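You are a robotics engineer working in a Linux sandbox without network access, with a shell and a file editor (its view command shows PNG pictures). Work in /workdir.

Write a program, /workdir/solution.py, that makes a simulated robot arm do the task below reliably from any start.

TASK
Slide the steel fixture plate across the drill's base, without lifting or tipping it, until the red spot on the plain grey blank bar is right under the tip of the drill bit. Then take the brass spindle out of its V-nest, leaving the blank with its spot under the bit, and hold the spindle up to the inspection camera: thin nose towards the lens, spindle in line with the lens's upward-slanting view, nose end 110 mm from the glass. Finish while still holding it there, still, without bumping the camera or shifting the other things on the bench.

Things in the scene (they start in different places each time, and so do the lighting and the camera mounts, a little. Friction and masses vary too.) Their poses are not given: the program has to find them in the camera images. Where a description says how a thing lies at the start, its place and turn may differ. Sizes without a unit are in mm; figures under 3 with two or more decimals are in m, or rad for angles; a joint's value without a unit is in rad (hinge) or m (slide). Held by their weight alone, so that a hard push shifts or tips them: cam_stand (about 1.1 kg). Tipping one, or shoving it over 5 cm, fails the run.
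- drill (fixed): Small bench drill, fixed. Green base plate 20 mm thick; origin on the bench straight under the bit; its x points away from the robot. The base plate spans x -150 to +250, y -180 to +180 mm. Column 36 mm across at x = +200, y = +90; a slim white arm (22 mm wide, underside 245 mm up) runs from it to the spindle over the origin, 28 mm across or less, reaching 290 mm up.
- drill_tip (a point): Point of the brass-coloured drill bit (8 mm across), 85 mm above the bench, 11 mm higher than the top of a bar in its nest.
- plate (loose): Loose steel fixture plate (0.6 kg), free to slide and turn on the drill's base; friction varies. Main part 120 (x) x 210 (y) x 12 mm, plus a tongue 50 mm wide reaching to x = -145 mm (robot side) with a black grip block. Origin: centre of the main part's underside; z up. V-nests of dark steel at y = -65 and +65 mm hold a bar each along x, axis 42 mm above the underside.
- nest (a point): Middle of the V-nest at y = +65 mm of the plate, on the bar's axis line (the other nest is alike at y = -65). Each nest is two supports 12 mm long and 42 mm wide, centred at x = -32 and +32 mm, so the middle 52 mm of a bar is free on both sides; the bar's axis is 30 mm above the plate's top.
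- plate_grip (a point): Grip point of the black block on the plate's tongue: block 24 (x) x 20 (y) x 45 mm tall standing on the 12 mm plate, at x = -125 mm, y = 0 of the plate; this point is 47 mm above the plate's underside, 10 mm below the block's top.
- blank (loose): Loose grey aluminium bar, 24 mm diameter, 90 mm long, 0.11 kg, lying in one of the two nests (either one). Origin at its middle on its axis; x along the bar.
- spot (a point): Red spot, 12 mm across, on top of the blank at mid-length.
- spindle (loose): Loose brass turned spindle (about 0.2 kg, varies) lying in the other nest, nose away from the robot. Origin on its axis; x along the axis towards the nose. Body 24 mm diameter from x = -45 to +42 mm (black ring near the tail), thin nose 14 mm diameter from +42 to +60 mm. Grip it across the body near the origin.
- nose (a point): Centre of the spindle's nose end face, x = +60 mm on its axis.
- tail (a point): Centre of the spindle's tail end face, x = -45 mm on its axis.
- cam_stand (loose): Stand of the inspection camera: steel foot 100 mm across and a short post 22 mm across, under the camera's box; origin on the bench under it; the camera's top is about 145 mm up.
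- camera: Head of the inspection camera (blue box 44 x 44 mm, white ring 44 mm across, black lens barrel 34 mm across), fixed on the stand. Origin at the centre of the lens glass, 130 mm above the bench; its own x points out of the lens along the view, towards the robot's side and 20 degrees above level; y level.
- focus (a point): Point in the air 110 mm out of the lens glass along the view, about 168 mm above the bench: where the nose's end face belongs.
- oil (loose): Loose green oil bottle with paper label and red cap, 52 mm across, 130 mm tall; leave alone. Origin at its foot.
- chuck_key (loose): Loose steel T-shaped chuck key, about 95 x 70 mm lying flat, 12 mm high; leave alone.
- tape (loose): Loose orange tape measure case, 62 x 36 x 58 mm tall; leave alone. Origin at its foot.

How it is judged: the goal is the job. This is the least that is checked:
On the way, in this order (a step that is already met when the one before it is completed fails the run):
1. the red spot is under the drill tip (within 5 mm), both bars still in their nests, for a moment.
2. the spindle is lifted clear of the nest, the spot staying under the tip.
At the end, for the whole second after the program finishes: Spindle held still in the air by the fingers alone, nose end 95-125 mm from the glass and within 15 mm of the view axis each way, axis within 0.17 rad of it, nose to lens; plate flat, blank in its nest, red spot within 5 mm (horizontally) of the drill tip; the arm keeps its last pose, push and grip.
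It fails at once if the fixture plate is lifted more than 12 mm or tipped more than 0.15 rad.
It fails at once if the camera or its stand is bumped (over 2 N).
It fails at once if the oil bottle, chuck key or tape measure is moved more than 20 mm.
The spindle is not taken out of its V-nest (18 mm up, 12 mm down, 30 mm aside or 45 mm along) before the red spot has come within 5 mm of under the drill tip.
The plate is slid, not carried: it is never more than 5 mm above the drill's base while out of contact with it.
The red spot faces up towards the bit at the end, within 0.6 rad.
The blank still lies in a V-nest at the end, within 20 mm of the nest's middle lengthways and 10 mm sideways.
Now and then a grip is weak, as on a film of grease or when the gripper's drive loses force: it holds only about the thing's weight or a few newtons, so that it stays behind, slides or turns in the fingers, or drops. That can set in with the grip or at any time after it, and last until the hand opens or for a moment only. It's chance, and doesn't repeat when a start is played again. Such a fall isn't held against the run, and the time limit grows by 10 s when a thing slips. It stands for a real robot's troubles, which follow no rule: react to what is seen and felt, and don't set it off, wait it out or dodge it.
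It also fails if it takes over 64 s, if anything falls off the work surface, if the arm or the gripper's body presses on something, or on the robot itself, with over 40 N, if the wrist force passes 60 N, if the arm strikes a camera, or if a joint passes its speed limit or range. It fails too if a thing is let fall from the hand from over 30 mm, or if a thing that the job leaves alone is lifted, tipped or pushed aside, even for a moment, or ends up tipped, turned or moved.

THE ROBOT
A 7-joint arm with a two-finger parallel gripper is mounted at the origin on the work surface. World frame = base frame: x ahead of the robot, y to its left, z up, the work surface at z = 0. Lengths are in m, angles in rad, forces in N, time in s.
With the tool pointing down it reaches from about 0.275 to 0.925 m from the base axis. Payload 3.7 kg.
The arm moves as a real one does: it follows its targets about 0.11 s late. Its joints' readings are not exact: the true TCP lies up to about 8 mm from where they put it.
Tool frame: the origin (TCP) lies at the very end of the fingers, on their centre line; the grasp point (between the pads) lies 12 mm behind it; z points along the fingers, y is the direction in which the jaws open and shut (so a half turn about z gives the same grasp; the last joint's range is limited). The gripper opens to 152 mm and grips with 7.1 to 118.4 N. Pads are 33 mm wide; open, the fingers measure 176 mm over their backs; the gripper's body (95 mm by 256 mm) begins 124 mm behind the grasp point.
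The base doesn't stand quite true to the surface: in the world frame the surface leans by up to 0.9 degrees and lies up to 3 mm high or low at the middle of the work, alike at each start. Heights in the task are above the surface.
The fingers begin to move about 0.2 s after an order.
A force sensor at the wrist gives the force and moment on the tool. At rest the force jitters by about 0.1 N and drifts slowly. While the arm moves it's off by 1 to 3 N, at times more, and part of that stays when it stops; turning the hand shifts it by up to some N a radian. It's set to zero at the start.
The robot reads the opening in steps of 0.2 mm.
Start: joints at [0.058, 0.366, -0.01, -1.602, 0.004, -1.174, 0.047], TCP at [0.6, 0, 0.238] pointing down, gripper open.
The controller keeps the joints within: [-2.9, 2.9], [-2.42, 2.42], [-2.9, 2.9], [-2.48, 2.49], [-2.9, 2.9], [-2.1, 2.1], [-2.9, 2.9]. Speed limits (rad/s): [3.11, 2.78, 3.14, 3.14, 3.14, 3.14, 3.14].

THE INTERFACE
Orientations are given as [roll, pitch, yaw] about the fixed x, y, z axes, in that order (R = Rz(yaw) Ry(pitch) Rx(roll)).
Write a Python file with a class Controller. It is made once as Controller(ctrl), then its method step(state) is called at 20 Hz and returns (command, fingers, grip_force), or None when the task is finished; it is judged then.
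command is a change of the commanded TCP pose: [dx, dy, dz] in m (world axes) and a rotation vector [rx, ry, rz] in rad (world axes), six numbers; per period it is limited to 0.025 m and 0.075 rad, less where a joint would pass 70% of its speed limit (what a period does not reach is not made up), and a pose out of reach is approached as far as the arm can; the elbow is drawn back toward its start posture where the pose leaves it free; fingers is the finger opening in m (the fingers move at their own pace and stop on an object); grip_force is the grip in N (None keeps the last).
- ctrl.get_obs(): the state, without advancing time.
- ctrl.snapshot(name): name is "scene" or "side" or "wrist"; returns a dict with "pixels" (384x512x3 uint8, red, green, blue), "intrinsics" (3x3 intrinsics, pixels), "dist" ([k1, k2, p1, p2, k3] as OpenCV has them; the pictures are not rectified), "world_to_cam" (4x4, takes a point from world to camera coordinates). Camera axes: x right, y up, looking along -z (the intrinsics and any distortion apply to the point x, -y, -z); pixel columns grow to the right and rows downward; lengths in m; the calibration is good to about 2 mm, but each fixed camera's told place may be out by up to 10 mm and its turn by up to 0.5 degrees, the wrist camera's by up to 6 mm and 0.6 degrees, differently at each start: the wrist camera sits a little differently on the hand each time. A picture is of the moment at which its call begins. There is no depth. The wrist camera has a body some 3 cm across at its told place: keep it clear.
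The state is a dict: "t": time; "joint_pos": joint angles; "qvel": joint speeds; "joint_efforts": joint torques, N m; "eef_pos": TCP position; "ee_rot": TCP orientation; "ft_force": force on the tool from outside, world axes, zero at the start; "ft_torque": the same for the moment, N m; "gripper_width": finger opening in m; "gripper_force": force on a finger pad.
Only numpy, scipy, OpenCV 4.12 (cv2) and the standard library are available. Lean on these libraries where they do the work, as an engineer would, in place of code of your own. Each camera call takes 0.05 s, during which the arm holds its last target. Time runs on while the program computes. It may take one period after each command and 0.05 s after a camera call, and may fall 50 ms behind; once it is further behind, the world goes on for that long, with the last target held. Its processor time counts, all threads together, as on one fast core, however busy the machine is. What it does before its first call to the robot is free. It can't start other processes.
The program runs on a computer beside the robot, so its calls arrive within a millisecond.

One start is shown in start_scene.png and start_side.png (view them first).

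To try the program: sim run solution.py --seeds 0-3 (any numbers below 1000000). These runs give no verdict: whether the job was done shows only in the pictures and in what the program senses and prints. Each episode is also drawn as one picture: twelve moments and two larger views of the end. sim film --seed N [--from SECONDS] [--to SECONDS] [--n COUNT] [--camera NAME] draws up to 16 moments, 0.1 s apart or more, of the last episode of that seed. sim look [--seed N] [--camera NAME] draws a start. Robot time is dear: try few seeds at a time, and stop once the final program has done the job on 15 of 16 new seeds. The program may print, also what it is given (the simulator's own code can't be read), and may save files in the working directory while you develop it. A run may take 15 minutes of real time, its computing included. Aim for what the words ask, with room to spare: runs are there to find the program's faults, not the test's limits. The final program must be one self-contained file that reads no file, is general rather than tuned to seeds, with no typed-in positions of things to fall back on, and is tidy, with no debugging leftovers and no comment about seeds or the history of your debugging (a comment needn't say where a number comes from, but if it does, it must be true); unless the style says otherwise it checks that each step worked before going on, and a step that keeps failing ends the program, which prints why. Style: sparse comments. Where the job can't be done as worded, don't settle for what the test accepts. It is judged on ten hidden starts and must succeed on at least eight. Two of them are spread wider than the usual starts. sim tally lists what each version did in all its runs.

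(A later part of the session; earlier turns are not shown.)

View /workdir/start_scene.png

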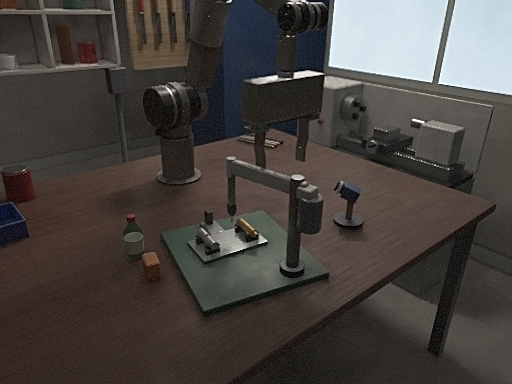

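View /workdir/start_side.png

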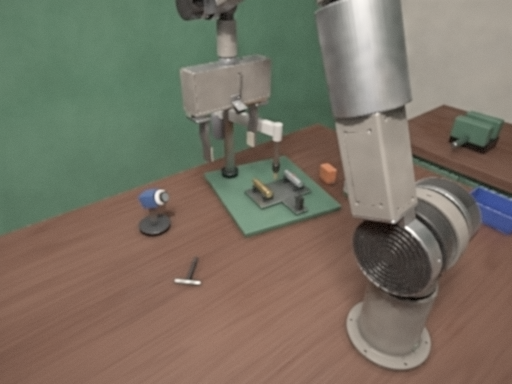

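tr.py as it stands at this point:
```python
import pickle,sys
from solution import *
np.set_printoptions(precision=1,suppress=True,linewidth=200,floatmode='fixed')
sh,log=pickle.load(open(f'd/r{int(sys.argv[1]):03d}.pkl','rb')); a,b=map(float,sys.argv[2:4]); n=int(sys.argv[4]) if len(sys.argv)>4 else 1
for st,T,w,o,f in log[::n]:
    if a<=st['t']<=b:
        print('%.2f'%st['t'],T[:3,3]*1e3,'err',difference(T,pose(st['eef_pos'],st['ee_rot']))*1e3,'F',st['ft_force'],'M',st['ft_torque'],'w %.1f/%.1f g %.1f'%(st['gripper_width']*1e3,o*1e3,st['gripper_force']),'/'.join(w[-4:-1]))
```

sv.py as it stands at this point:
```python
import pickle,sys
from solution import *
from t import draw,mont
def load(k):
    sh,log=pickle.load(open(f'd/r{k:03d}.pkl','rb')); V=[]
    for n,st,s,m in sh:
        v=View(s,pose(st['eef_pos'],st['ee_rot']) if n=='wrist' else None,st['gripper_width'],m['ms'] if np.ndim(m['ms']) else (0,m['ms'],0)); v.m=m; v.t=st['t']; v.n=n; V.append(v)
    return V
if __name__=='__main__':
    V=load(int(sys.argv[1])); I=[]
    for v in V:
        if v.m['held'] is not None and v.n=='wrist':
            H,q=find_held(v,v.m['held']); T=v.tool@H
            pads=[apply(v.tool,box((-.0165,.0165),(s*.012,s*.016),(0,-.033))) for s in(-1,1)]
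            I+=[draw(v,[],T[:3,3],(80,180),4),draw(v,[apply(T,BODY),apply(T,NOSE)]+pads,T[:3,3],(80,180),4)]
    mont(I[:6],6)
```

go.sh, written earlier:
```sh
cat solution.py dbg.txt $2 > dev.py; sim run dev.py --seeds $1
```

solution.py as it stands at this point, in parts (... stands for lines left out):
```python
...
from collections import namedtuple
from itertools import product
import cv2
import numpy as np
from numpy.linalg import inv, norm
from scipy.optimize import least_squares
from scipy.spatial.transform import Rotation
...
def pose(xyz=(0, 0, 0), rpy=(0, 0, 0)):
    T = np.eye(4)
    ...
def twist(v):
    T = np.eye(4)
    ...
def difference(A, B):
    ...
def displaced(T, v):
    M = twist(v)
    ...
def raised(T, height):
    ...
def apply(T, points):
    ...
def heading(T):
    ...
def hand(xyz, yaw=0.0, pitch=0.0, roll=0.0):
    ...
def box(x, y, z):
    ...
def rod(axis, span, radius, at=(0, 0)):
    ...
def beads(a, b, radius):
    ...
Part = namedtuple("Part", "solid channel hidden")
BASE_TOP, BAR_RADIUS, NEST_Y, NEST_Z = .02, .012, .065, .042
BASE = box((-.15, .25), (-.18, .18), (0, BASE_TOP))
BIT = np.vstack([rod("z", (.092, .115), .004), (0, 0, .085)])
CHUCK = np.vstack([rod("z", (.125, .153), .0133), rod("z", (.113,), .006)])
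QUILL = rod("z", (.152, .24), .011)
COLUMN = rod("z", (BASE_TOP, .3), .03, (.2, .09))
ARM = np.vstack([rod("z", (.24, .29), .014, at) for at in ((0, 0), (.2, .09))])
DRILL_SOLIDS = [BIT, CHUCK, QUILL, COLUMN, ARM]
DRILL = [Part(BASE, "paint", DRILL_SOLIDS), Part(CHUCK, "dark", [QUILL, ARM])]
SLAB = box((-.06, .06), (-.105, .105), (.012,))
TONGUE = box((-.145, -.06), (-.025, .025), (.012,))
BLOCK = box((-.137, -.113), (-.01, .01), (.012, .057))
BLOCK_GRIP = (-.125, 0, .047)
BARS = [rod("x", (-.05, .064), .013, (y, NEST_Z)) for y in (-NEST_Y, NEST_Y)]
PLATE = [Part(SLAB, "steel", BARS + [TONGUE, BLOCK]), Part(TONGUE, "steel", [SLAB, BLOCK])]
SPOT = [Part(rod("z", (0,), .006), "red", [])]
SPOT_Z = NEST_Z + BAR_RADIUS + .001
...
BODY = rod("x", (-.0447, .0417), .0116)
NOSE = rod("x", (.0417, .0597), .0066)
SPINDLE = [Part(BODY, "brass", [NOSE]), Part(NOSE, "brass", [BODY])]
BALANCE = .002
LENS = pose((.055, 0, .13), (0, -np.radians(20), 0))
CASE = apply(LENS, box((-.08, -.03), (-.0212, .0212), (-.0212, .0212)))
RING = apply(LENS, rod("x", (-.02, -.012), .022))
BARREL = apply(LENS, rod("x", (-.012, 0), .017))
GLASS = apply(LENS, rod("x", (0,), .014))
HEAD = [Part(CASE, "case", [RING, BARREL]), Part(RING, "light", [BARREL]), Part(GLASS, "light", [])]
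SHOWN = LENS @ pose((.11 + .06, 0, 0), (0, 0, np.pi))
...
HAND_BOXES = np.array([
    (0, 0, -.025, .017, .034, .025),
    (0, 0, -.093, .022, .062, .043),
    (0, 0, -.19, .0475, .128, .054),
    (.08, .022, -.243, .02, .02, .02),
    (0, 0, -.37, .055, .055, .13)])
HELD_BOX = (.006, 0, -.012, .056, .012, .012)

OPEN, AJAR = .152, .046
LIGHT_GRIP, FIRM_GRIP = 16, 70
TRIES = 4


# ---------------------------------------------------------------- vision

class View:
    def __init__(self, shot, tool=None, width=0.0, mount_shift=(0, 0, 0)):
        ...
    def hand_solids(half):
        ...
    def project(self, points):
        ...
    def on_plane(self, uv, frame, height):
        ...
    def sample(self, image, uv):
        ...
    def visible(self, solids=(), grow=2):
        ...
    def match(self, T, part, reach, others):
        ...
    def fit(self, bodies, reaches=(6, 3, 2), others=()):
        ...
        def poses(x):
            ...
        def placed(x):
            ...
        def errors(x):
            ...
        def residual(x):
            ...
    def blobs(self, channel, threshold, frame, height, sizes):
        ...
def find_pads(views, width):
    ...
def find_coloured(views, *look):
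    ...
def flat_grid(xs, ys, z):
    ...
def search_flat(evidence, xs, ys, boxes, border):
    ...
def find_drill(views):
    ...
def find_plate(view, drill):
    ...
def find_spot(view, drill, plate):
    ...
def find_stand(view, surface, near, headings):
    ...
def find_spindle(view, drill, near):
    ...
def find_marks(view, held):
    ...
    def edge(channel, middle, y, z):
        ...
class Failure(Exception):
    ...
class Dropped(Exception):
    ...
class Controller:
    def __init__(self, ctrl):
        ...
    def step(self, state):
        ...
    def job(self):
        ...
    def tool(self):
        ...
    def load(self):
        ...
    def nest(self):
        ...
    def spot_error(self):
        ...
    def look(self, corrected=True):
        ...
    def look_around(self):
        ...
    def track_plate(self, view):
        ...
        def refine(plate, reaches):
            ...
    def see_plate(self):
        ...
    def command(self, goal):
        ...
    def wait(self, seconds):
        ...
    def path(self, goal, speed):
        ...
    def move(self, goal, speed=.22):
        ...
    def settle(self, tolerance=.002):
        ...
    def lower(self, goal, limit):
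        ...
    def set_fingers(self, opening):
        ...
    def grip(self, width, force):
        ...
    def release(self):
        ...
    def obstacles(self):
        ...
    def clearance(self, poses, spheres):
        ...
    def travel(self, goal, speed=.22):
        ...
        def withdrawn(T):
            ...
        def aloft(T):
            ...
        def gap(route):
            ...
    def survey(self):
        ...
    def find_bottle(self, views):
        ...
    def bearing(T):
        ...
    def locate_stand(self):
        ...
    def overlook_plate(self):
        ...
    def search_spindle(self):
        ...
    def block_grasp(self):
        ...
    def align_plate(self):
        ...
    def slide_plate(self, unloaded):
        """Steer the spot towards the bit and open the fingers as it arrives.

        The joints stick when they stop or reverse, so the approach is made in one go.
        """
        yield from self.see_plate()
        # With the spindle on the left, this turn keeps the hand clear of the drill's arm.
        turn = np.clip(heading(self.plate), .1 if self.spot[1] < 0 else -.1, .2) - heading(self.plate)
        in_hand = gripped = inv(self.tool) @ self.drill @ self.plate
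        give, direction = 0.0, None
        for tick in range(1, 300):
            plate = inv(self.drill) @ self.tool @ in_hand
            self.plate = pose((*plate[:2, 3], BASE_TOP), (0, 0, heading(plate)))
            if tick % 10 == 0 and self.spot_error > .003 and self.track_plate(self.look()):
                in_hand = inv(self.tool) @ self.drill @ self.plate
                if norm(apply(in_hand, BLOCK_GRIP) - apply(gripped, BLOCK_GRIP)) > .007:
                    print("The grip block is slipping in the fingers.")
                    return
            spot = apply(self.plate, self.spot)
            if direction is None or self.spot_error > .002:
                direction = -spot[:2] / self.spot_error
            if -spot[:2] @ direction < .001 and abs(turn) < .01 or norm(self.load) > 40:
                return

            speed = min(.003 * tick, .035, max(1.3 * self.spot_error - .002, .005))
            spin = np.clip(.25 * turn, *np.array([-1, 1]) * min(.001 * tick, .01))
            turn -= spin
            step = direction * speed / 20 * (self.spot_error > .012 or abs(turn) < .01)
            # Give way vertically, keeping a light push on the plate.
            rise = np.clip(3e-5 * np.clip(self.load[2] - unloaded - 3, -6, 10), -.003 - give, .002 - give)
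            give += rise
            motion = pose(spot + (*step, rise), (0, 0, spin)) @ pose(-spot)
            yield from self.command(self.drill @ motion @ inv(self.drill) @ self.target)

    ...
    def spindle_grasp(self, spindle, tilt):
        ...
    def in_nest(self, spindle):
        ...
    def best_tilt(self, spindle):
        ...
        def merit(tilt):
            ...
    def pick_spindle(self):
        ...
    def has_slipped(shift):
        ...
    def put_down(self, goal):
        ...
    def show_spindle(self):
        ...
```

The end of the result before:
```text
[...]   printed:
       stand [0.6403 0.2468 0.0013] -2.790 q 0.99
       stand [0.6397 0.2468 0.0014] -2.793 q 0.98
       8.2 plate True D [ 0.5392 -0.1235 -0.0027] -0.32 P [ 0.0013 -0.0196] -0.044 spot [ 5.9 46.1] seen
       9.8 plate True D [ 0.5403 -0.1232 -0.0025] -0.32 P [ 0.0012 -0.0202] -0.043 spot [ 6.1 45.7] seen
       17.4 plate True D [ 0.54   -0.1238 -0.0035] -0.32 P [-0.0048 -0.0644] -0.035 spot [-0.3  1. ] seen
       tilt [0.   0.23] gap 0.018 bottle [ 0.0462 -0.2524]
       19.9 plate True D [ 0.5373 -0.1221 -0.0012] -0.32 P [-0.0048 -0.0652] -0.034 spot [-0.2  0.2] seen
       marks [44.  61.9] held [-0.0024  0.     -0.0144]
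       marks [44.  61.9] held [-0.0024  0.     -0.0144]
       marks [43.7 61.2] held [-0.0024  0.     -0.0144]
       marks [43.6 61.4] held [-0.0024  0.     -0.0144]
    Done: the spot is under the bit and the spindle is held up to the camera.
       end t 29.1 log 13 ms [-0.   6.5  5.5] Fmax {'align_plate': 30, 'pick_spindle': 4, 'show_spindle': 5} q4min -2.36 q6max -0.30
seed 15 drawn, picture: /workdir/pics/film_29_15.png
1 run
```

```bash
cd /workdir; sed -i "s/not (r and s.opening==0)/not (r and s.opening==0 and s.held is None)/" dbg.txt; python3 tr.py 10 13.3 17.5 2 | cut -c1-130; python3 tr.py 12 12.4 16.5 2| cut -c1-130
cat > ver.py <<'E'
from sv import *
I=[]
for k in map(int,sys.argv[1:]):
    V=load(k); m=V[-1].m; tool=V[-3].tool; S=m['stand']; o=[]
    for v in V[-2:]:
        fits=[v.fit([(HEAD,pose(d)@S,(.01,.01,.01,0,0,.02))],(5,3,2))[0] for d in box(*[(-.008,.008)]*3)]
        T,q=max(fits,key=lambda f:f[1]); W=T@SHOWN
        I.append(draw(v,[apply(T,CASE),apply(T,GLASS),apply(W,BODY),apply(W,NOSE)],apply(T@LENS,(.08,0,0)),(120,80),4))
    first=[v for v in V if v.n=='scene'][0]
    for v in(first,V[-1]):
        o.append([np.round(b[0][:2]*1e3,1).tolist() for b in v.blobs('redness',.4,m['drill'],.122,(.012,.05)) if norm(b[0])<.5])
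    print(k,o)
mont(I,4)
E
python3 ver.py 6 7 8 9 10 11 12 13
```

View /workdir/m.png

```text
13.32 [ 423.9 -127.8   51.6] err [ 0.4  0.2  0.5  0.5 -1.4 -1.5] F [-0.4  1.6  1.3] M [0.3 0.4 0.1] w 19.9/0.0 g 10.0 align_plate/
13.42 [ 423.9 -127.8   51.6] err [ 0.4  0.2  0.5  0.6 -1.4 -2.0] F [-0.3  2.2  1.5] M [0.4 0.4 0.2] w 19.9/0.0 g 16.0 align_plate/
13.52 [ 423.9 -127.8   51.6] err [ 0.4  0.3  0.5  0.8 -1.4 -2.2] F [-2.6  0.0  6.5] M [-0.2  0.7  0.0] w 19.9/0.0 g 16.0 align_pla
13.62 [ 423.9 -127.8   51.6] err [ 0.4  0.2  0.5  0.8 -1.3 -2.3] F [-3.4  2.4 10.4] M [0.3 0.7 0.2] w 19.9/0.0 g 16.0 align_plate/
13.77 [ 423.9 -128.7   52.2] err [ 0.4  1.1 -0.1  0.6 -1.1 -4.6] F [-5.5  2.3 13.0] M [0.3 1.1 0.1] w 19.9/0.0 g 16.0 job/align_pl
13.87 [ 424.0 -130.5   52.8] err [  0.4   2.7  -0.7   0.9  -1.3 -11.1] F [-4.9  6.7 22.3] M [1.2 0.5 0.4] w 19.9/0.0 g 16.0 job/al
13.97 [ 424.0 -132.7   53.4] err [  0.6   3.8  -1.5   0.5  -1.3 -10.0] F [-3.0  9.7 32.1] M [ 2.1 -0.5  0.6] w 19.9/0.0 g 16.0 job
14.07 [ 423.8 -135.2   53.6] err [ 0.7  4.5 -2.1 -0.2 -0.9 -6.5] F [-0.5  9.9 31.2] M [ 2.1 -1.0  0.8] w 19.9/0.0 g 16.0 job/align
14.17 [ 423.5 -138.2   53.7] err [ 0.5  5.0 -2.3 -1.0 -0.5 -3.9] F [-0.1 10.4 33.8] M [ 2.2 -1.5  0.9] w 20.1/0.0 g 16.0 job/align
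14.32 [ 423.3 -141.7   53.6] err [-0.5  5.1 -2.8 -1.7  0.9 -1.9] F [-0.4  2.9  0.4] M [0.7 0.1 0.5] w 20.3/0.0 g 16.0 job/align_pl
14.42 [ 423.2 -145.3   53.5] err [-2.0  5.7 -3.0 -1.9  3.4 -0.4] F [1.2 2.0 1.4] M [0.6 0.0 0.4] w 20.1/0.0 g 16.0 job/align_plate
14.52 [ 423.2 -148.8   53.5] err [-4.5  5.8 -3.5 -1.4  7.3  1.4] F [-0.2  2.6  1.2] M [0.5 0.2 0.3] w 19.9/0.0 g 16.0 job/align_pl
14.62 [ 423.4 -152.3   53.2] err [-4.9  5.4 -2.9 -1.5  8.8  3.0] F [-0.9  2.0 -0.9] M [0.4 0.6 0.3] w 19.9/0.0 g 16.0 job/align_pl
14.72 [ 423.3 -155.8   52.9] err [-3.1  5.1 -1.8 -0.9  5.8  1.3] F [-0.7  2.6 -1.3] M [0.5 0.6 0.3] w 19.9/0.0 g 16.0 job/align_pl
14.87 [ 422.9 -159.0   52.7] err [-0.2  3.9  0.1 -0.9  0.7  0.1] F [-0.7  2.3 -0.8] M [0.4 0.5 0.3] w 19.9/0.0 g 16.0 job/align_pl
14.97 [ 422.4 -161.8   52.4] err [ 0.5  4.2  0.8 -0.7 -0.4  0.7] F [-0.4  1.0 -4.0] M [0.3 0.7 0.3] w 19.9/0.0 g 16.0 job/align_pl
15.07 [ 421.9 -164.3   52.1] err [ 0.9  3.7  1.2 -0.7 -1.2  0.4] F [-0.3  0.8 -4.2] M [0.2 0.7 0.3] w 19.9/0.0 g 16.0 job/align_pl
15.17 [ 421.4 -166.4   51.7] err [ 1.1  3.0  1.6 -0.7 -2.0  0.0] F [-0.9  1.9 -4.4] M [0.2 0.8 0.3] w 19.9/0.0 g 16.0 job/align_pl
15.27 [ 421.1 -168.2   51.4] err [ 1.1  2.6  1.9 -0.7 -2.6 -0.2] F [-0.4  1.1 -3.9] M [0.2 0.8 0.3] w 19.9/0.0 g 16.0 job/align_pl
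15.42 [ 421.0 -169.8   51.1] err [ 1.1  1.9  2.2 -0.6 -3.4 -0.3] F [-0.3  2.6 -1.0] M [0.4 0.7 0.3] w 19.9/0.0 g 16.0 job/align_pl
15.52 [ 420.9 -171.2   50.9] err [ 1.3  2.1  2.4 -0.7 -4.0  0.3] F [-0.3  2.1 -1.8] M [0.3 0.8 0.3] w 19.9/0.0 g 16.0 job/align_pl
15.62 [ 420.8 -172.4   50.5] err [ 1.4  1.8  2.8 -0.8 -4.5  0.3] F [-0.3  2.1 -2.4] M [0.2 0.8 0.2] w 19.9/0.0 g 16.0 job/align_pl
15.72 [ 420.6 -173.4   50.2] err [ 1.4  1.5  3.1 -0.8 -5.0  0.1] F [-0.3  1.6 -2.0] M [0.2 0.8 0.3] w 19.9/0.0 g 16.1 job/align_pl
15.82 [ 420.5 -174.3   50.4] err [ 1.7  1.2  2.9 -0.8 -5.3  0.2] F [-4.3  5.8 20.1] M [1.1 0.6 0.5] w 19.9/0.0 g 16.0 job/align_pl
15.97 [ 420.2 -174.9   51.0] err [ 2.7  0.6  2.3 -1.2 -6.1  0.4] F [-2.1  5.4 15.3] M [1.0 0.3 0.5] w 19.9/0.0 g 16.0 job/align_pl
16.07 [ 420.0 -175.5   51.4] err [ 2.9  0.5  2.0 -1.5 -6.3  0.5] F [0.1 3.4 6.1] M [0.6 0.2 0.5] w 20.1/0.0 g 16.0 job/align_plate
16.17 [ 419.8 -176.0   51.4] err [ 2.9  0.2  2.0 -1.8 -6.3 -0.0] F [0.5 2.9 4.0] M [0.5 0.2 0.4] w 19.9/0.0 g 16.0 job/align_plate
16.27 [ 419.6 -176.5   51.6] err [ 2.9  0.0  1.8 -2.0 -6.3 -0.2] F [0.5 3.4 7.2] M [0.6 0.1 0.4] w 19.9/0.0 g 16.0 job/align_plate
16.37 [ 419.4 -176.9   52.0] err [ 3.0 -0.0  1.4 -2.1 -6.3 -0.2] F [ 1.2  3.9 10.3] M [ 0.7 -0.3  0.5] w 19.9/0.0 g 16.0 job/align
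16.52 [ 419.2 -177.4   52.2] err [ 2.8  0.0  1.1 -1.7 -5.6 -0.4] F [1.4 2.4 5.4] M [ 0.4 -0.1  0.4] w 19.9/0.0 g 16.0 job/align_pl
16.62 [ 419.0 -177.9   52.4] err [ 2.6  0.1  1.0 -1.5 -5.0 -0.7] F [1.7 3.1 6.2] M [ 0.5 -0.2  0.5] w 19.9/0.0 g 16.0 job/align_pl
16.72 [ 418.9 -178.3   52.6] err [ 2.4 -0.0  0.7 -1.4 -4.5 -1.1] F [1.7 3.0 7.1] M [ 0.6 -0.2  0.5] w 19.9/0.0 g 16.0 job/align_pl
16.82 [ 418.8 -178.8   52.9] err [ 2.1 -0.1  0.5 -1.3 -4.0 -1.6] F [1.3 3.0 6.8] M [ 0.5 -0.2  0.5] w 19.9/0.0 g 16.0 job/align_pl
16.92 [ 418.7 -179.3   53.2] err [ 1.9  0.1  0.2 -1.0 -3.5 -1.7] F [0.9 3.5 9.0] M [ 0.6 -0.2  0.5] w 19.9/0.0 g 16.0 job/align_pl
17.02 [ 418.6 -179.8   53.5] err [ 2.0  0.5 -0.1 -0.5 -3.0 -1.2] F [1.2 3.9 7.8] M [ 0.8 -0.2  0.5] w 19.9/0.0 g 16.0 job/align_pl
17.12 [ 418.6 -180.3   53.6] err [ 1.8  0.6 -0.2 -0.3 -2.5 -1.3] F [1.3 2.7 4.5] M [ 0.5 -0.2  0.4] w 19.9/0.0 g 16.0 job/align_pl
17.22 [ 418.5 -180.6   53.6] err [ 1.5  0.4 -0.3 -0.0 -1.8 -1.7] F [1.5 2.9 5.8] M [ 0.5 -0.3  0.5] w 19.9/46.0 g 16.0 release/set
17.32 [ 418.5 -180.6   53.6] err [ 1.2  0.0 -0.3  0.2 -1.5 -1.8] F [1.0 3.3 7.1] M [ 0.6 -0.3  0.5] w 19.9/46.0 g 16.0 release/set
17.42 [ 418.5 -180.6   53.6] err [ 1.2 -0.0 -0.3  0.3 -1.4 -1.9] F [0.6 3.5 8.6] M [ 0.6 -0.3  0.5] w 20.1/46.0 g 16.0 release/set
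12.47 [467.5 -61.1  50.5] err [ 0.4  0.2  0.6  0.5 -1.3  0.2] F [-1.0  0.4  2.8] M [-0.1  0.6 -0.0] w 19.9/0.0 g 16.0 align_plate/
12.57 [467.5 -61.1  50.5] err [ 0.4  0.2  0.6  0.6 -1.3 -0.3] F [-1.0  0.3  2.7] M [-0.1  0.6  0.0] w 19.9/0.0 g 16.0 align_plate/
12.67 [467.5 -61.2  50.5] err [ 0.4  0.3  0.6  0.6 -1.3 -0.5] F [-1.2  0.2  2.8] M [-0.2  0.6  0.1] w 19.9/0.0 g 16.0 job/align_pl
12.82 [467.6 -62.0  50.5] err [ 0.3  1.0  0.6  0.7 -1.3 -0.8] F [-0.9  2.4  3.5] M [0.4 0.5 0.2] w 19.9/0.0 g 16.0 job/align_plate
12.92 [467.7 -63.3  51.1] err [ 0.3  2.2 -0.0  1.1 -1.3 -1.2] F [-4.4  4.6 15.3] M [1.0 0.7 0.4] w 19.9/0.0 g 16.0 job/align_plate
13.02 [467.9 -65.2  51.7] err [ 0.3  3.4 -0.6  1.3 -1.7 -2.1] F [-0.7  6.1 15.5] M [ 1.3 -0.4  0.7] w 19.9/0.0 g 16.0 job/align_pl
13.12 [468.2 -67.8  52.3] err [-0.0  4.4 -1.3  0.8 -1.9 -1.7] F [ 0.1  7.2 20.7] M [ 1.7 -0.8  0.7] w 19.9/0.0 g 16.0 job/align_pl
13.27 [468.5 -70.9  52.6] err [-0.6  4.2 -1.5 -0.2 -2.3 -1.8] F [ 0.8  7.4 27.7] M [ 1.9 -1.4  0.8] w 20.1/0.0 g 16.0 job/align_pl
13.37 [468.9 -74.4  52.6] err [-1.2  5.7 -1.6 -0.9 -2.4 -0.6] F [-0.0 10.9 33.0] M [ 2.9 -1.6  1.0] w 20.1/0.0 g 16.0 job/align_pl
13.47 [469.4 -77.8  52.6] err [-1.6  5.8 -1.6 -1.9 -2.6  1.0] F [ 0.6  6.0 20.2] M [ 1.7 -0.9  0.8] w 20.1/0.0 g 16.0 job/align_pl
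13.57 [469.9 -81.3  52.7] err [-2.5  5.3 -1.6 -2.5 -1.9  0.6] F [ 0.8  4.5 12.1] M [ 1.3 -0.5  0.6] w 20.1/0.0 g 16.0 job/align_pl
13.67 [470.5 -84.8  52.7] err [-3.6  5.0 -1.5 -2.9 -0.7  1.3] F [0.8 3.6 4.9] M [ 1.0 -0.1  0.5] w 20.1/0.0 g 16.0 job/align_plate
13.82 [471.2 -88.2  52.5] err [-4.6  3.7 -0.8 -1.8  1.2  0.3] F [-0.9  1.6 -3.6] M [0.3 0.7 0.4] w 20.1/0.0 g 16.0 job/align_plate
13.92 [471.8 -91.6  52.2] err [-3.7  4.8 -0.1 -0.9  1.1  0.3] F [-0.6  1.6 -3.9] M [0.2 0.9 0.3] w 20.1/0.0 g 16.0 job/align_plate
14.02 [472.4 -95.1  51.9] err [-2.2  5.0  0.3 -0.6  0.1  0.3] F [-0.4  1.7 -4.2] M [0.1 0.8 0.3] w 20.1/0.0 g 16.0 job/align_plate
14.12 [472.8 -98.6  51.6] err [-1.1  4.9  0.6 -0.4 -0.5  0.1] F [-0.0  1.7 -4.4] M [0.1 0.8 0.3] w 20.1/0.0 g 16.0 job/align_plate
14.22 [ 473.2 -102.1   51.2] err [-0.6  4.9  0.8 -0.2 -0.9  0.0] F [ 0.2  2.2 -4.4] M [0.1 0.8 0.3] w 20.1/0.0 g 16.0 job/align_pl
14.37 [ 473.5 -105.5   50.9] err [ 0.1  3.6  0.9 -0.1 -1.5 -0.8] F [ 0.4  1.2 -4.1] M [0.0 0.7 0.2] w 20.1/0.0 g 16.0 job/align_pl
14.47 [ 473.7 -108.8   50.6] err [ 0.0  4.6  1.1  0.0 -1.4  0.2] F [-0.9  2.0 -3.7] M [0.2 0.7 0.4] w 20.1/0.0 g 16.0 job/align_pl
14.57 [ 473.9 -111.7   50.5] err [ 0.4  4.5  1.1  0.1 -1.9  0.4] F [-1.3  2.5  2.0] M [0.6 0.5 0.4] w 20.1/0.0 g 16.0 job/align_pl
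14.67 [ 474.0 -114.2   50.7] err [ 1.1  3.8  1.0 -0.2 -2.8  0.4] F [-0.7  3.1  5.0] M [0.7 0.3 0.5] w 20.1/0.0 g 16.0 job/align_pl
14.77 [ 474.1 -116.3   50.8] err [ 1.3  3.1  0.9 -0.2 -3.0  0.2] F [0.1 3.0 4.4] M [0.7 0.2 0.5] w 20.1/0.0 g 16.0 job/align_plate
14.92 [ 474.1 -118.1   50.9] err [ 1.0  1.7  0.8 -0.2 -2.5 -0.4] F [0.2 3.2 4.9] M [0.6 0.1 0.5] w 20.1/0.0 g 16.0 job/align_plate
15.02 [ 474.2 -119.6   51.1] err [ 0.8  2.1  0.7 -0.0 -2.1  0.1] F [0.3 3.2 4.3] M [0.7 0.1 0.5] w 20.1/0.0 g 16.0 job/align_plate
15.12 [ 474.2 -121.0   51.2] err [ 0.5  2.1  0.6  0.1 -1.6  0.3] F [1.0 3.0 4.1] M [0.7 0.1 0.5] w 20.1/0.0 g 16.0 job/align_plate
15.22 [ 474.3 -122.1   51.2] err [ 0.3  1.8  0.6  0.2 -1.3  0.1] F [-0.2  3.4  3.6] M [0.6 0.2 0.5] w 20.1/0.0 g 16.0 job/align_pl
15.32 [ 474.5 -123.1   51.2] err [ 0.1  1.5  0.6  0.2 -1.1 -0.0] F [0.3 3.3 2.4] M [0.6 0.3 0.4] w 20.1/0.0 g 16.0 job/align_plate
15.47 [ 474.5 -123.9   51.3] err [ 0.1  0.9  0.6  0.2 -1.0 -0.3] F [-0.4  2.8  3.0] M [0.6 0.4 0.4] w 20.1/0.0 g 16.0 job/align_pl
15.57 [ 474.6 -124.6   51.3] err [ 0.1  1.0  0.6  0.3 -1.0 -0.0] F [-0.3  2.9  2.2] M [0.6 0.4 0.4] w 20.1/0.0 g 16.0 job/align_pl
15.67 [ 474.6 -125.3   51.2] err [ 0.2  1.0  0.7  0.2 -1.0  0.0] F [-0.5  2.8  1.9] M [0.5 0.4 0.4] w 20.1/0.0 g 16.0 job/align_pl
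15.77 [ 474.7 -125.8   51.2] err [ 0.2  0.8  0.7  0.2 -1.1 -0.0] F [-0.6  3.0  2.4] M [0.6 0.4 0.4] w 20.1/0.0 g 16.0 job/align_pl
15.87 [ 474.7 -126.3   51.2] err [ 0.3  0.7  0.7  0.2 -1.2 -0.0] F [-0.8  3.0  2.7] M [0.6 0.4 0.4] w 20.1/0.0 g 16.0 job/align_pl
16.02 [ 474.7 -126.8   51.2] err [ 0.4  0.5  0.7  0.1 -1.4 -0.1] F [-0.6  2.9  2.0] M [0.5 0.4 0.4] w 20.1/0.0 g 16.0 job/align_pl
16.12 [ 474.8 -127.3   51.2] err [ 0.5  0.7  0.8  0.1 -1.4  0.0] F [-0.6  3.2  2.4] M [0.6 0.4 0.4] w 20.1/0.0 g 16.0 job/align_pl
16.22 [ 474.8 -127.8   51.2] err [ 0.5  0.7  0.7  0.1 -1.5  0.1] F [-0.5  3.3  2.9] M [0.6 0.4 0.5] w 20.1/0.0 g 16.0 job/align_pl
16.32 [ 474.8 -128.3   51.2] err [ 0.6  0.7  0.8  0.1 -1.6  0.1] F [-0.4  3.2  2.4] M [0.6 0.3 0.4] w 20.1/0.0 g 16.0 job/align_pl
16.42 [ 474.8 -128.8   51.2] err [ 0.6  0.7  0.8  0.0 -1.6  0.1] F [0.1 3.1 2.6] M [0.6 0.3 0.5] w 20.1/0.0 g 16.0 job/align_plate
6 [[[-55.8, -260.3]], [[-56.1, -261.0]]]
7 [[], []]
8 [[[-16.7, -229.2]], [[-16.0, -229.4]]]
9 [[[-41.6, -389.1]], [[-42.0, -389.1]]]
10 [[[-51.0, -281.6]], [[-50.5, -281.9]]]
11 [[[-168.1, -384.1]], [[-167.3, -384.9]]]
12 [[[-115.8, -313.7]], [[-116.6, -313.5]]]
13 [[[42.3, -253.0]], [[43.0, -253.8]]]
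```

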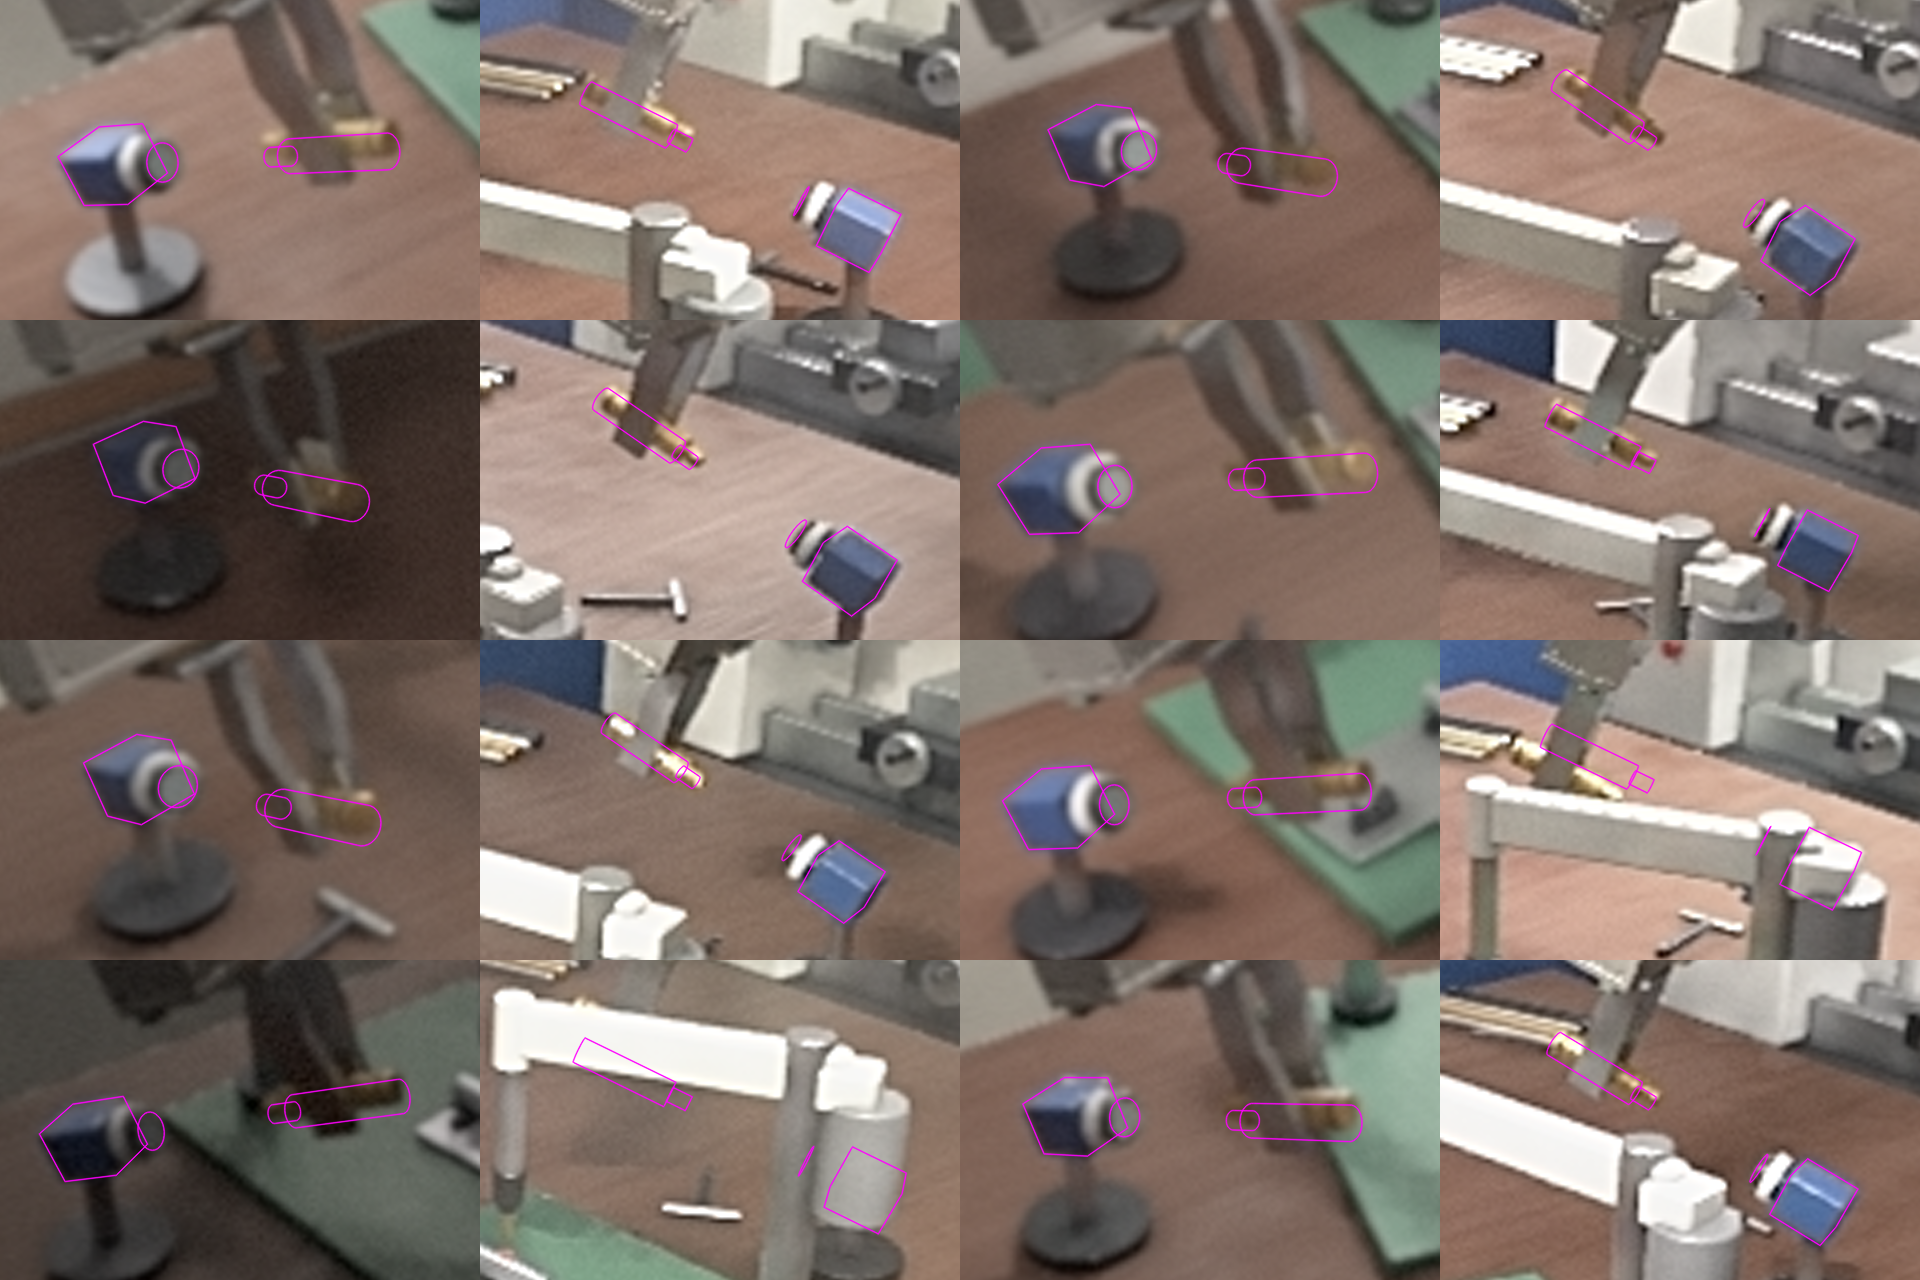

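```bash
cd /workdir; python3 - <<'E'
from sv import *
for k in range(4,14):
    V=load(k); m=V[-1].m; D=[v.m['drill'] for v in V if v.m['plate'] is not None][0]
    print(k,round((inv(D)@m['stand'])[2,3]*1e3,1),Rotation.from_matrix(D[:3,:3]).as_euler('xyz')[:2].round(4),Rotation.from_matrix(m['stand'][:3,:3]).inv().apply([0,0,1]).round(3),[int(np.median(v.ch['light'][:250])) for v in V if v.n=='wrist'][::3],[int(np.median(v.ch['light'])) for v in V[-2:]])
E
sed -i 's/LIGHT_GRIP, FIRM_GRIP = 16, 70/LIGHT_GRIP, FIRM_GRIP = 12, 70/; s/speed = min(.003 \* tick/speed = min(.002 * tick/' solution.py
mk(){ cat > $1 <<E

_C2=Controller
class Controller(_C2):
    n=0
    def tamper(s,r,w):
        if r is not None and (s.n or $2): s.n+=1
        if r is not None and $3<s.n<=$3+$4: return r[0],$5,r[2]
        return r
E
}
mk drop1.txt "'show_spindle' in w and 'settle' in w" 0 5 .03
mk drop2.txt "'show_spindle' in w" 14 5 .03
mk drop3.txt "s.held is not None" 0 8 .03
sh go.sh 13 drop1.txt; sh go.sh 15 drop2.txt; sh go.sh 11 drop3.txt
```

```text
4 7.0 [-0.0122 -0.0053] [-0.004  0.014  1.   ] [106, 103, 116, 118, 118, 117, 115, 129] [99, 118]
5 6.7 [-0.0121 -0.0099] [-0.007  0.017  1.   ] [109, 121, 132, 136, 136, 136, 135, 136, 135, 141] [112, 123]
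6 11.6 [-0.0161 -0.0039] [0.001 0.016 1.   ] [106, 99, 99, 104, 112, 111, 103, 107] [120, 130]
7 7.8 [-0.0125 -0.0043] [-0.004  0.014  1.   ] [122, 110, 112, 120, 121, 123, 126, 139] [114, 128]
8 4.3 [-0.0045 -0.0093] [-0.01   0.009  1.   ] [126, 118, 119, 137, 139, 131, 141] [54, 117]
9 10.6 [-0.0189 -0.0096] [0.002 0.021 1.   ] [99, 102, 110, 116, 120, 113, 120] [108, 127]
10 2.0 [-0.0052 -0.0046] [-0.006  0.006  1.   ] [93, 107, 125, 120, 120, 134, 137] [109, 117]
11 7.5 [-0.0182 -0.0092] [-0.003  0.02   1.   ] [128, 119, 124, 132, 128, 139, 143] [114, 135]
12 6.3 [-0.0095 -0.0062] [-0.006  0.016  1.   ] [103, 109, 111, 109, 111, 115, 120, 124] [59, 123]
13 6.1 [-0.0054  0.0016] [0.004 0.007 1.   ] [96, 92, 93, 101, 102, 119, 117] [109, 116]
seed 13: ran (49.7 s, 0.3 s of it while the program computed)
  peaks (forces smoothed over 0.04 s; joint_speed as a share of its limit): {'wrist_N': 22.81, 'joint_speed': 0.45}
  printed:
       stand [0.6351 0.3232 0.0012] -2.648 q 0.97
       stand [0.6348 0.3229 0.0005] -2.647 q 0.97
       8.4 plate True D [ 0.6166 -0.0262 -0.0005] 0.00 P [-0.021   0.0249] -0.149 spot [-29.6 -39.9] seen
       9.8 plate True D [ 0.6161 -0.0251 -0.0008] 0.00 P [-0.021  0.025] -0.147 spot [-28.8 -40. ] seen
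       17.4 plate True D [ 0.616  -0.0252 -0.0007] 0.00 P [-0.0083  0.0646] 0.099 spot [ 0.4 -0.3] seen
       tilt [ 0.   -0.25] gap 0.015 bottle [-0.1828 -0.3745]
       19.4 plate True D [ 0.6152 -0.0244  0.0017] 0.00 P [-0.0095  0.0639] 0.098 spot [ 0.1 -0.9] seen
       marks [42. 60.] held [-0.0003  0.     -0.0146]
       marks [42. 60.] held [-0.0003  0.     -0.0146]
       23.6 plate True D [ 0.6155 -0.0245  0.0016] 0.00 P [-0.0096  0.0626] 0.094 spot [-0.2 -2. ] seen
       marks [45.1 63.1] held [-0.0003  0.     -0.0146]
    The spindle slipped out of the fingers.
    Stopped: the fallen spindle was not found at rest
       end t 48.2 log 14 ms [-0.5  -2.75  4.5 ] Fmax {'align_plate': 22, 'pick_spindle': 4, 'show_spindle': 5} q4min -2.28 q6max -0.32
seed 13 drawn, picture: /workdir/pics/film_30_13.png
1 run
seed 15: ran (40.02 s, 0.27 s of it while the program computed)
  peaks (forces smoothed over 0.04 s; joint_speed as a share of its limit): {'wrist_N': 3.9, 'joint_speed': 0.52}
  printed:
       stand [0.6404 0.2465 0.0017] -2.792 q 0.99
       stand [0.6399 0.2466 0.0003] -2.792 q 0.98
       8.1 plate True D [ 0.5392 -0.1235 -0.0028] -0.32 P [ 0.0014 -0.0196] -0.044 spot [ 6.1 46.1] seen
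       9.7 plate True D [ 0.5403 -0.1232 -0.0026] -0.32 P [ 0.0013 -0.0203] -0.043 spot [ 6.3 45.8] seen
       17.6 plate True D [ 0.5403 -0.1235 -0.003 ] -0.32 P [-0.0043 -0.0651] -0.033 spot [0.3 0.3] seen
       tilt [0.   0.23] gap 0.018 bottle [ 0.0467 -0.2532]
       20.0 plate True D [ 0.5377 -0.122  -0.0009] -0.32 P [-0.0045 -0.0655] -0.037 spot [ 0.2 -0.1] seen
       marks [44.1 62. ] held [-0.0024  0.     -0.0144]
       marks [44. 62.] held [-0.0024  0.     -0.0144]
       24.5 plate True D [ 0.5378 -0.1221 -0.001 ] -0.32 P [-0.0046 -0.0652] -0.038 spot [0.2 0.3] seen
    The spindle slipped out of the fingers.
    Stopped: the fallen spindle was not found at rest
       end t 38.4 log 15 ms [-0.   6.5  5.5] Fmax {'align_plate': 4, 'pick_spindle': 4, 'show_spindle': 5} q4min -2.36 q6max -0.30
seed 15 drawn, picture: /workdir/pics/film_31_15.png
1 run
seed 11: stopped at 28.84 s: the arm or the gripper's body pressed on something with over 40 N (gripper body/arm wrist3 on drill_c3) (28.84 s, 0.3 s of it while the program computed)
  peaks (forces smoothed over 0.04 s; joint_speed as a share of its limit): {'wrist_N': 38.56, 'joint_speed': 0.41}
  printed:
       stand [0.6358 0.3951 0.0004] -2.647 q 0.98
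       stand [0.6353 0.3949 0.001 ] -2.649 q 0.97
       9.0 plate True D [ 0.5829 -0.0532 -0.0014] -0.19 P [-0.0181  0.0243] -0.111 spot [-22.8 -41. ] seen
       10.5 plate True D [ 0.5832 -0.0516 -0.0012] -0.19 P [-0.0184  0.0242] -0.108 spot [-22.9 -41.4] seen
       18.6 plate True D [ 0.583  -0.052  -0.0008] -0.19 P [-0.0093  0.0654] 0.101 spot [0.  0.3] seen
       tilt [ 0.  -0.3] gap 0.025 bottle [-0.0569 -0.3786]
       20.6 plate True D [ 0.5821 -0.052   0.0013] -0.19 P [-0.0096  0.0652] 0.098 spot [-0.8 -0. ] seen
       marks [43.  60.7] held [-0.0025  0.     -0.0153]
       marks [47.1 64.1] held [-0.0025  0.     -0.0153]
    The spindle slipped while being lifted; gripping it again.
       tilt [0. 0.] gap 0.027 bottle [-0.0562 -0.3783]
       28.1 plate True D [ 0.5822 -0.052   0.0014] -0.19 P [-0.0097  0.0678] 0.098 spot [-0.5  2.5] seen
seed 11 drawn, picture: /workdir/pics/film_32_11.png
1 run
```

```bash
cd /workdir; python3 - <<'E'
from sv import *
np.set_printoptions(precision=3,suppress=True)
I=[]
for k,t0 in((14,26.5),(15,25.5)):
    V=[v for v in load(k) if v.t>t0]
    for v in V[:9]: print(k,v.n,round(v.t,1),[(apply(v.m['drill'],b[0]),len(b[2])) for b in v.blobs('yellowness',.27,v.m['drill'],.03,(.018,.07))])
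    W=[v for v in V if v.n=='wrist']
    I+=[x.rgb.astype(np.uint8) for x in(W[0],W[3],[v for v in V if v.n=='side'][0])]+[np.dstack([np.clip(W[0].ch['yellowness']*400,0,255)]*3).astype(np.uint8)]
mont(I,4)
E
sim film --seed 13 --from 25.3 --to 30 --n 12 --camera side
```

View /workdir/m.png

```text
14 wrist 27.5 []
14 side 27.6 [(array([0.401, 0.24 , 0.024]), 70)]
14 scene 27.6 [(array([0.48 , 0.185, 0.026]), 87), (array([ 0.573, -0.35 ,  0.036]), 58), (array([ 0.633, -0.382,  0.037]), 134)]
14 wrist 27.9 []
14 wrist 29.5 [(array([-0.019,  0.56 ,  0.012]), 113)]
14 side 29.6 [(array([0.406, 0.244, 0.024]), 55)]
14 scene 29.6 [(array([0.48 , 0.185, 0.026]), 86), (array([ 0.619, -0.374,  0.037]), 186)]
14 wrist 29.9 [(array([-0.017,  0.562,  0.012]), 103)]
14 wrist 33.9 []
15 wrist 27.8 []
15 side 27.8 []
15 scene 27.9 []
15 wrist 29.4 []
15 side 29.5 []
15 scene 29.5 []
15 wrist 30.6 []
15 side 30.6 [(array([ 0.32 , -0.096,  0.031]), 39)]
15 scene 30.7 []
picture: /workdir/pics/part_2_13.png
```

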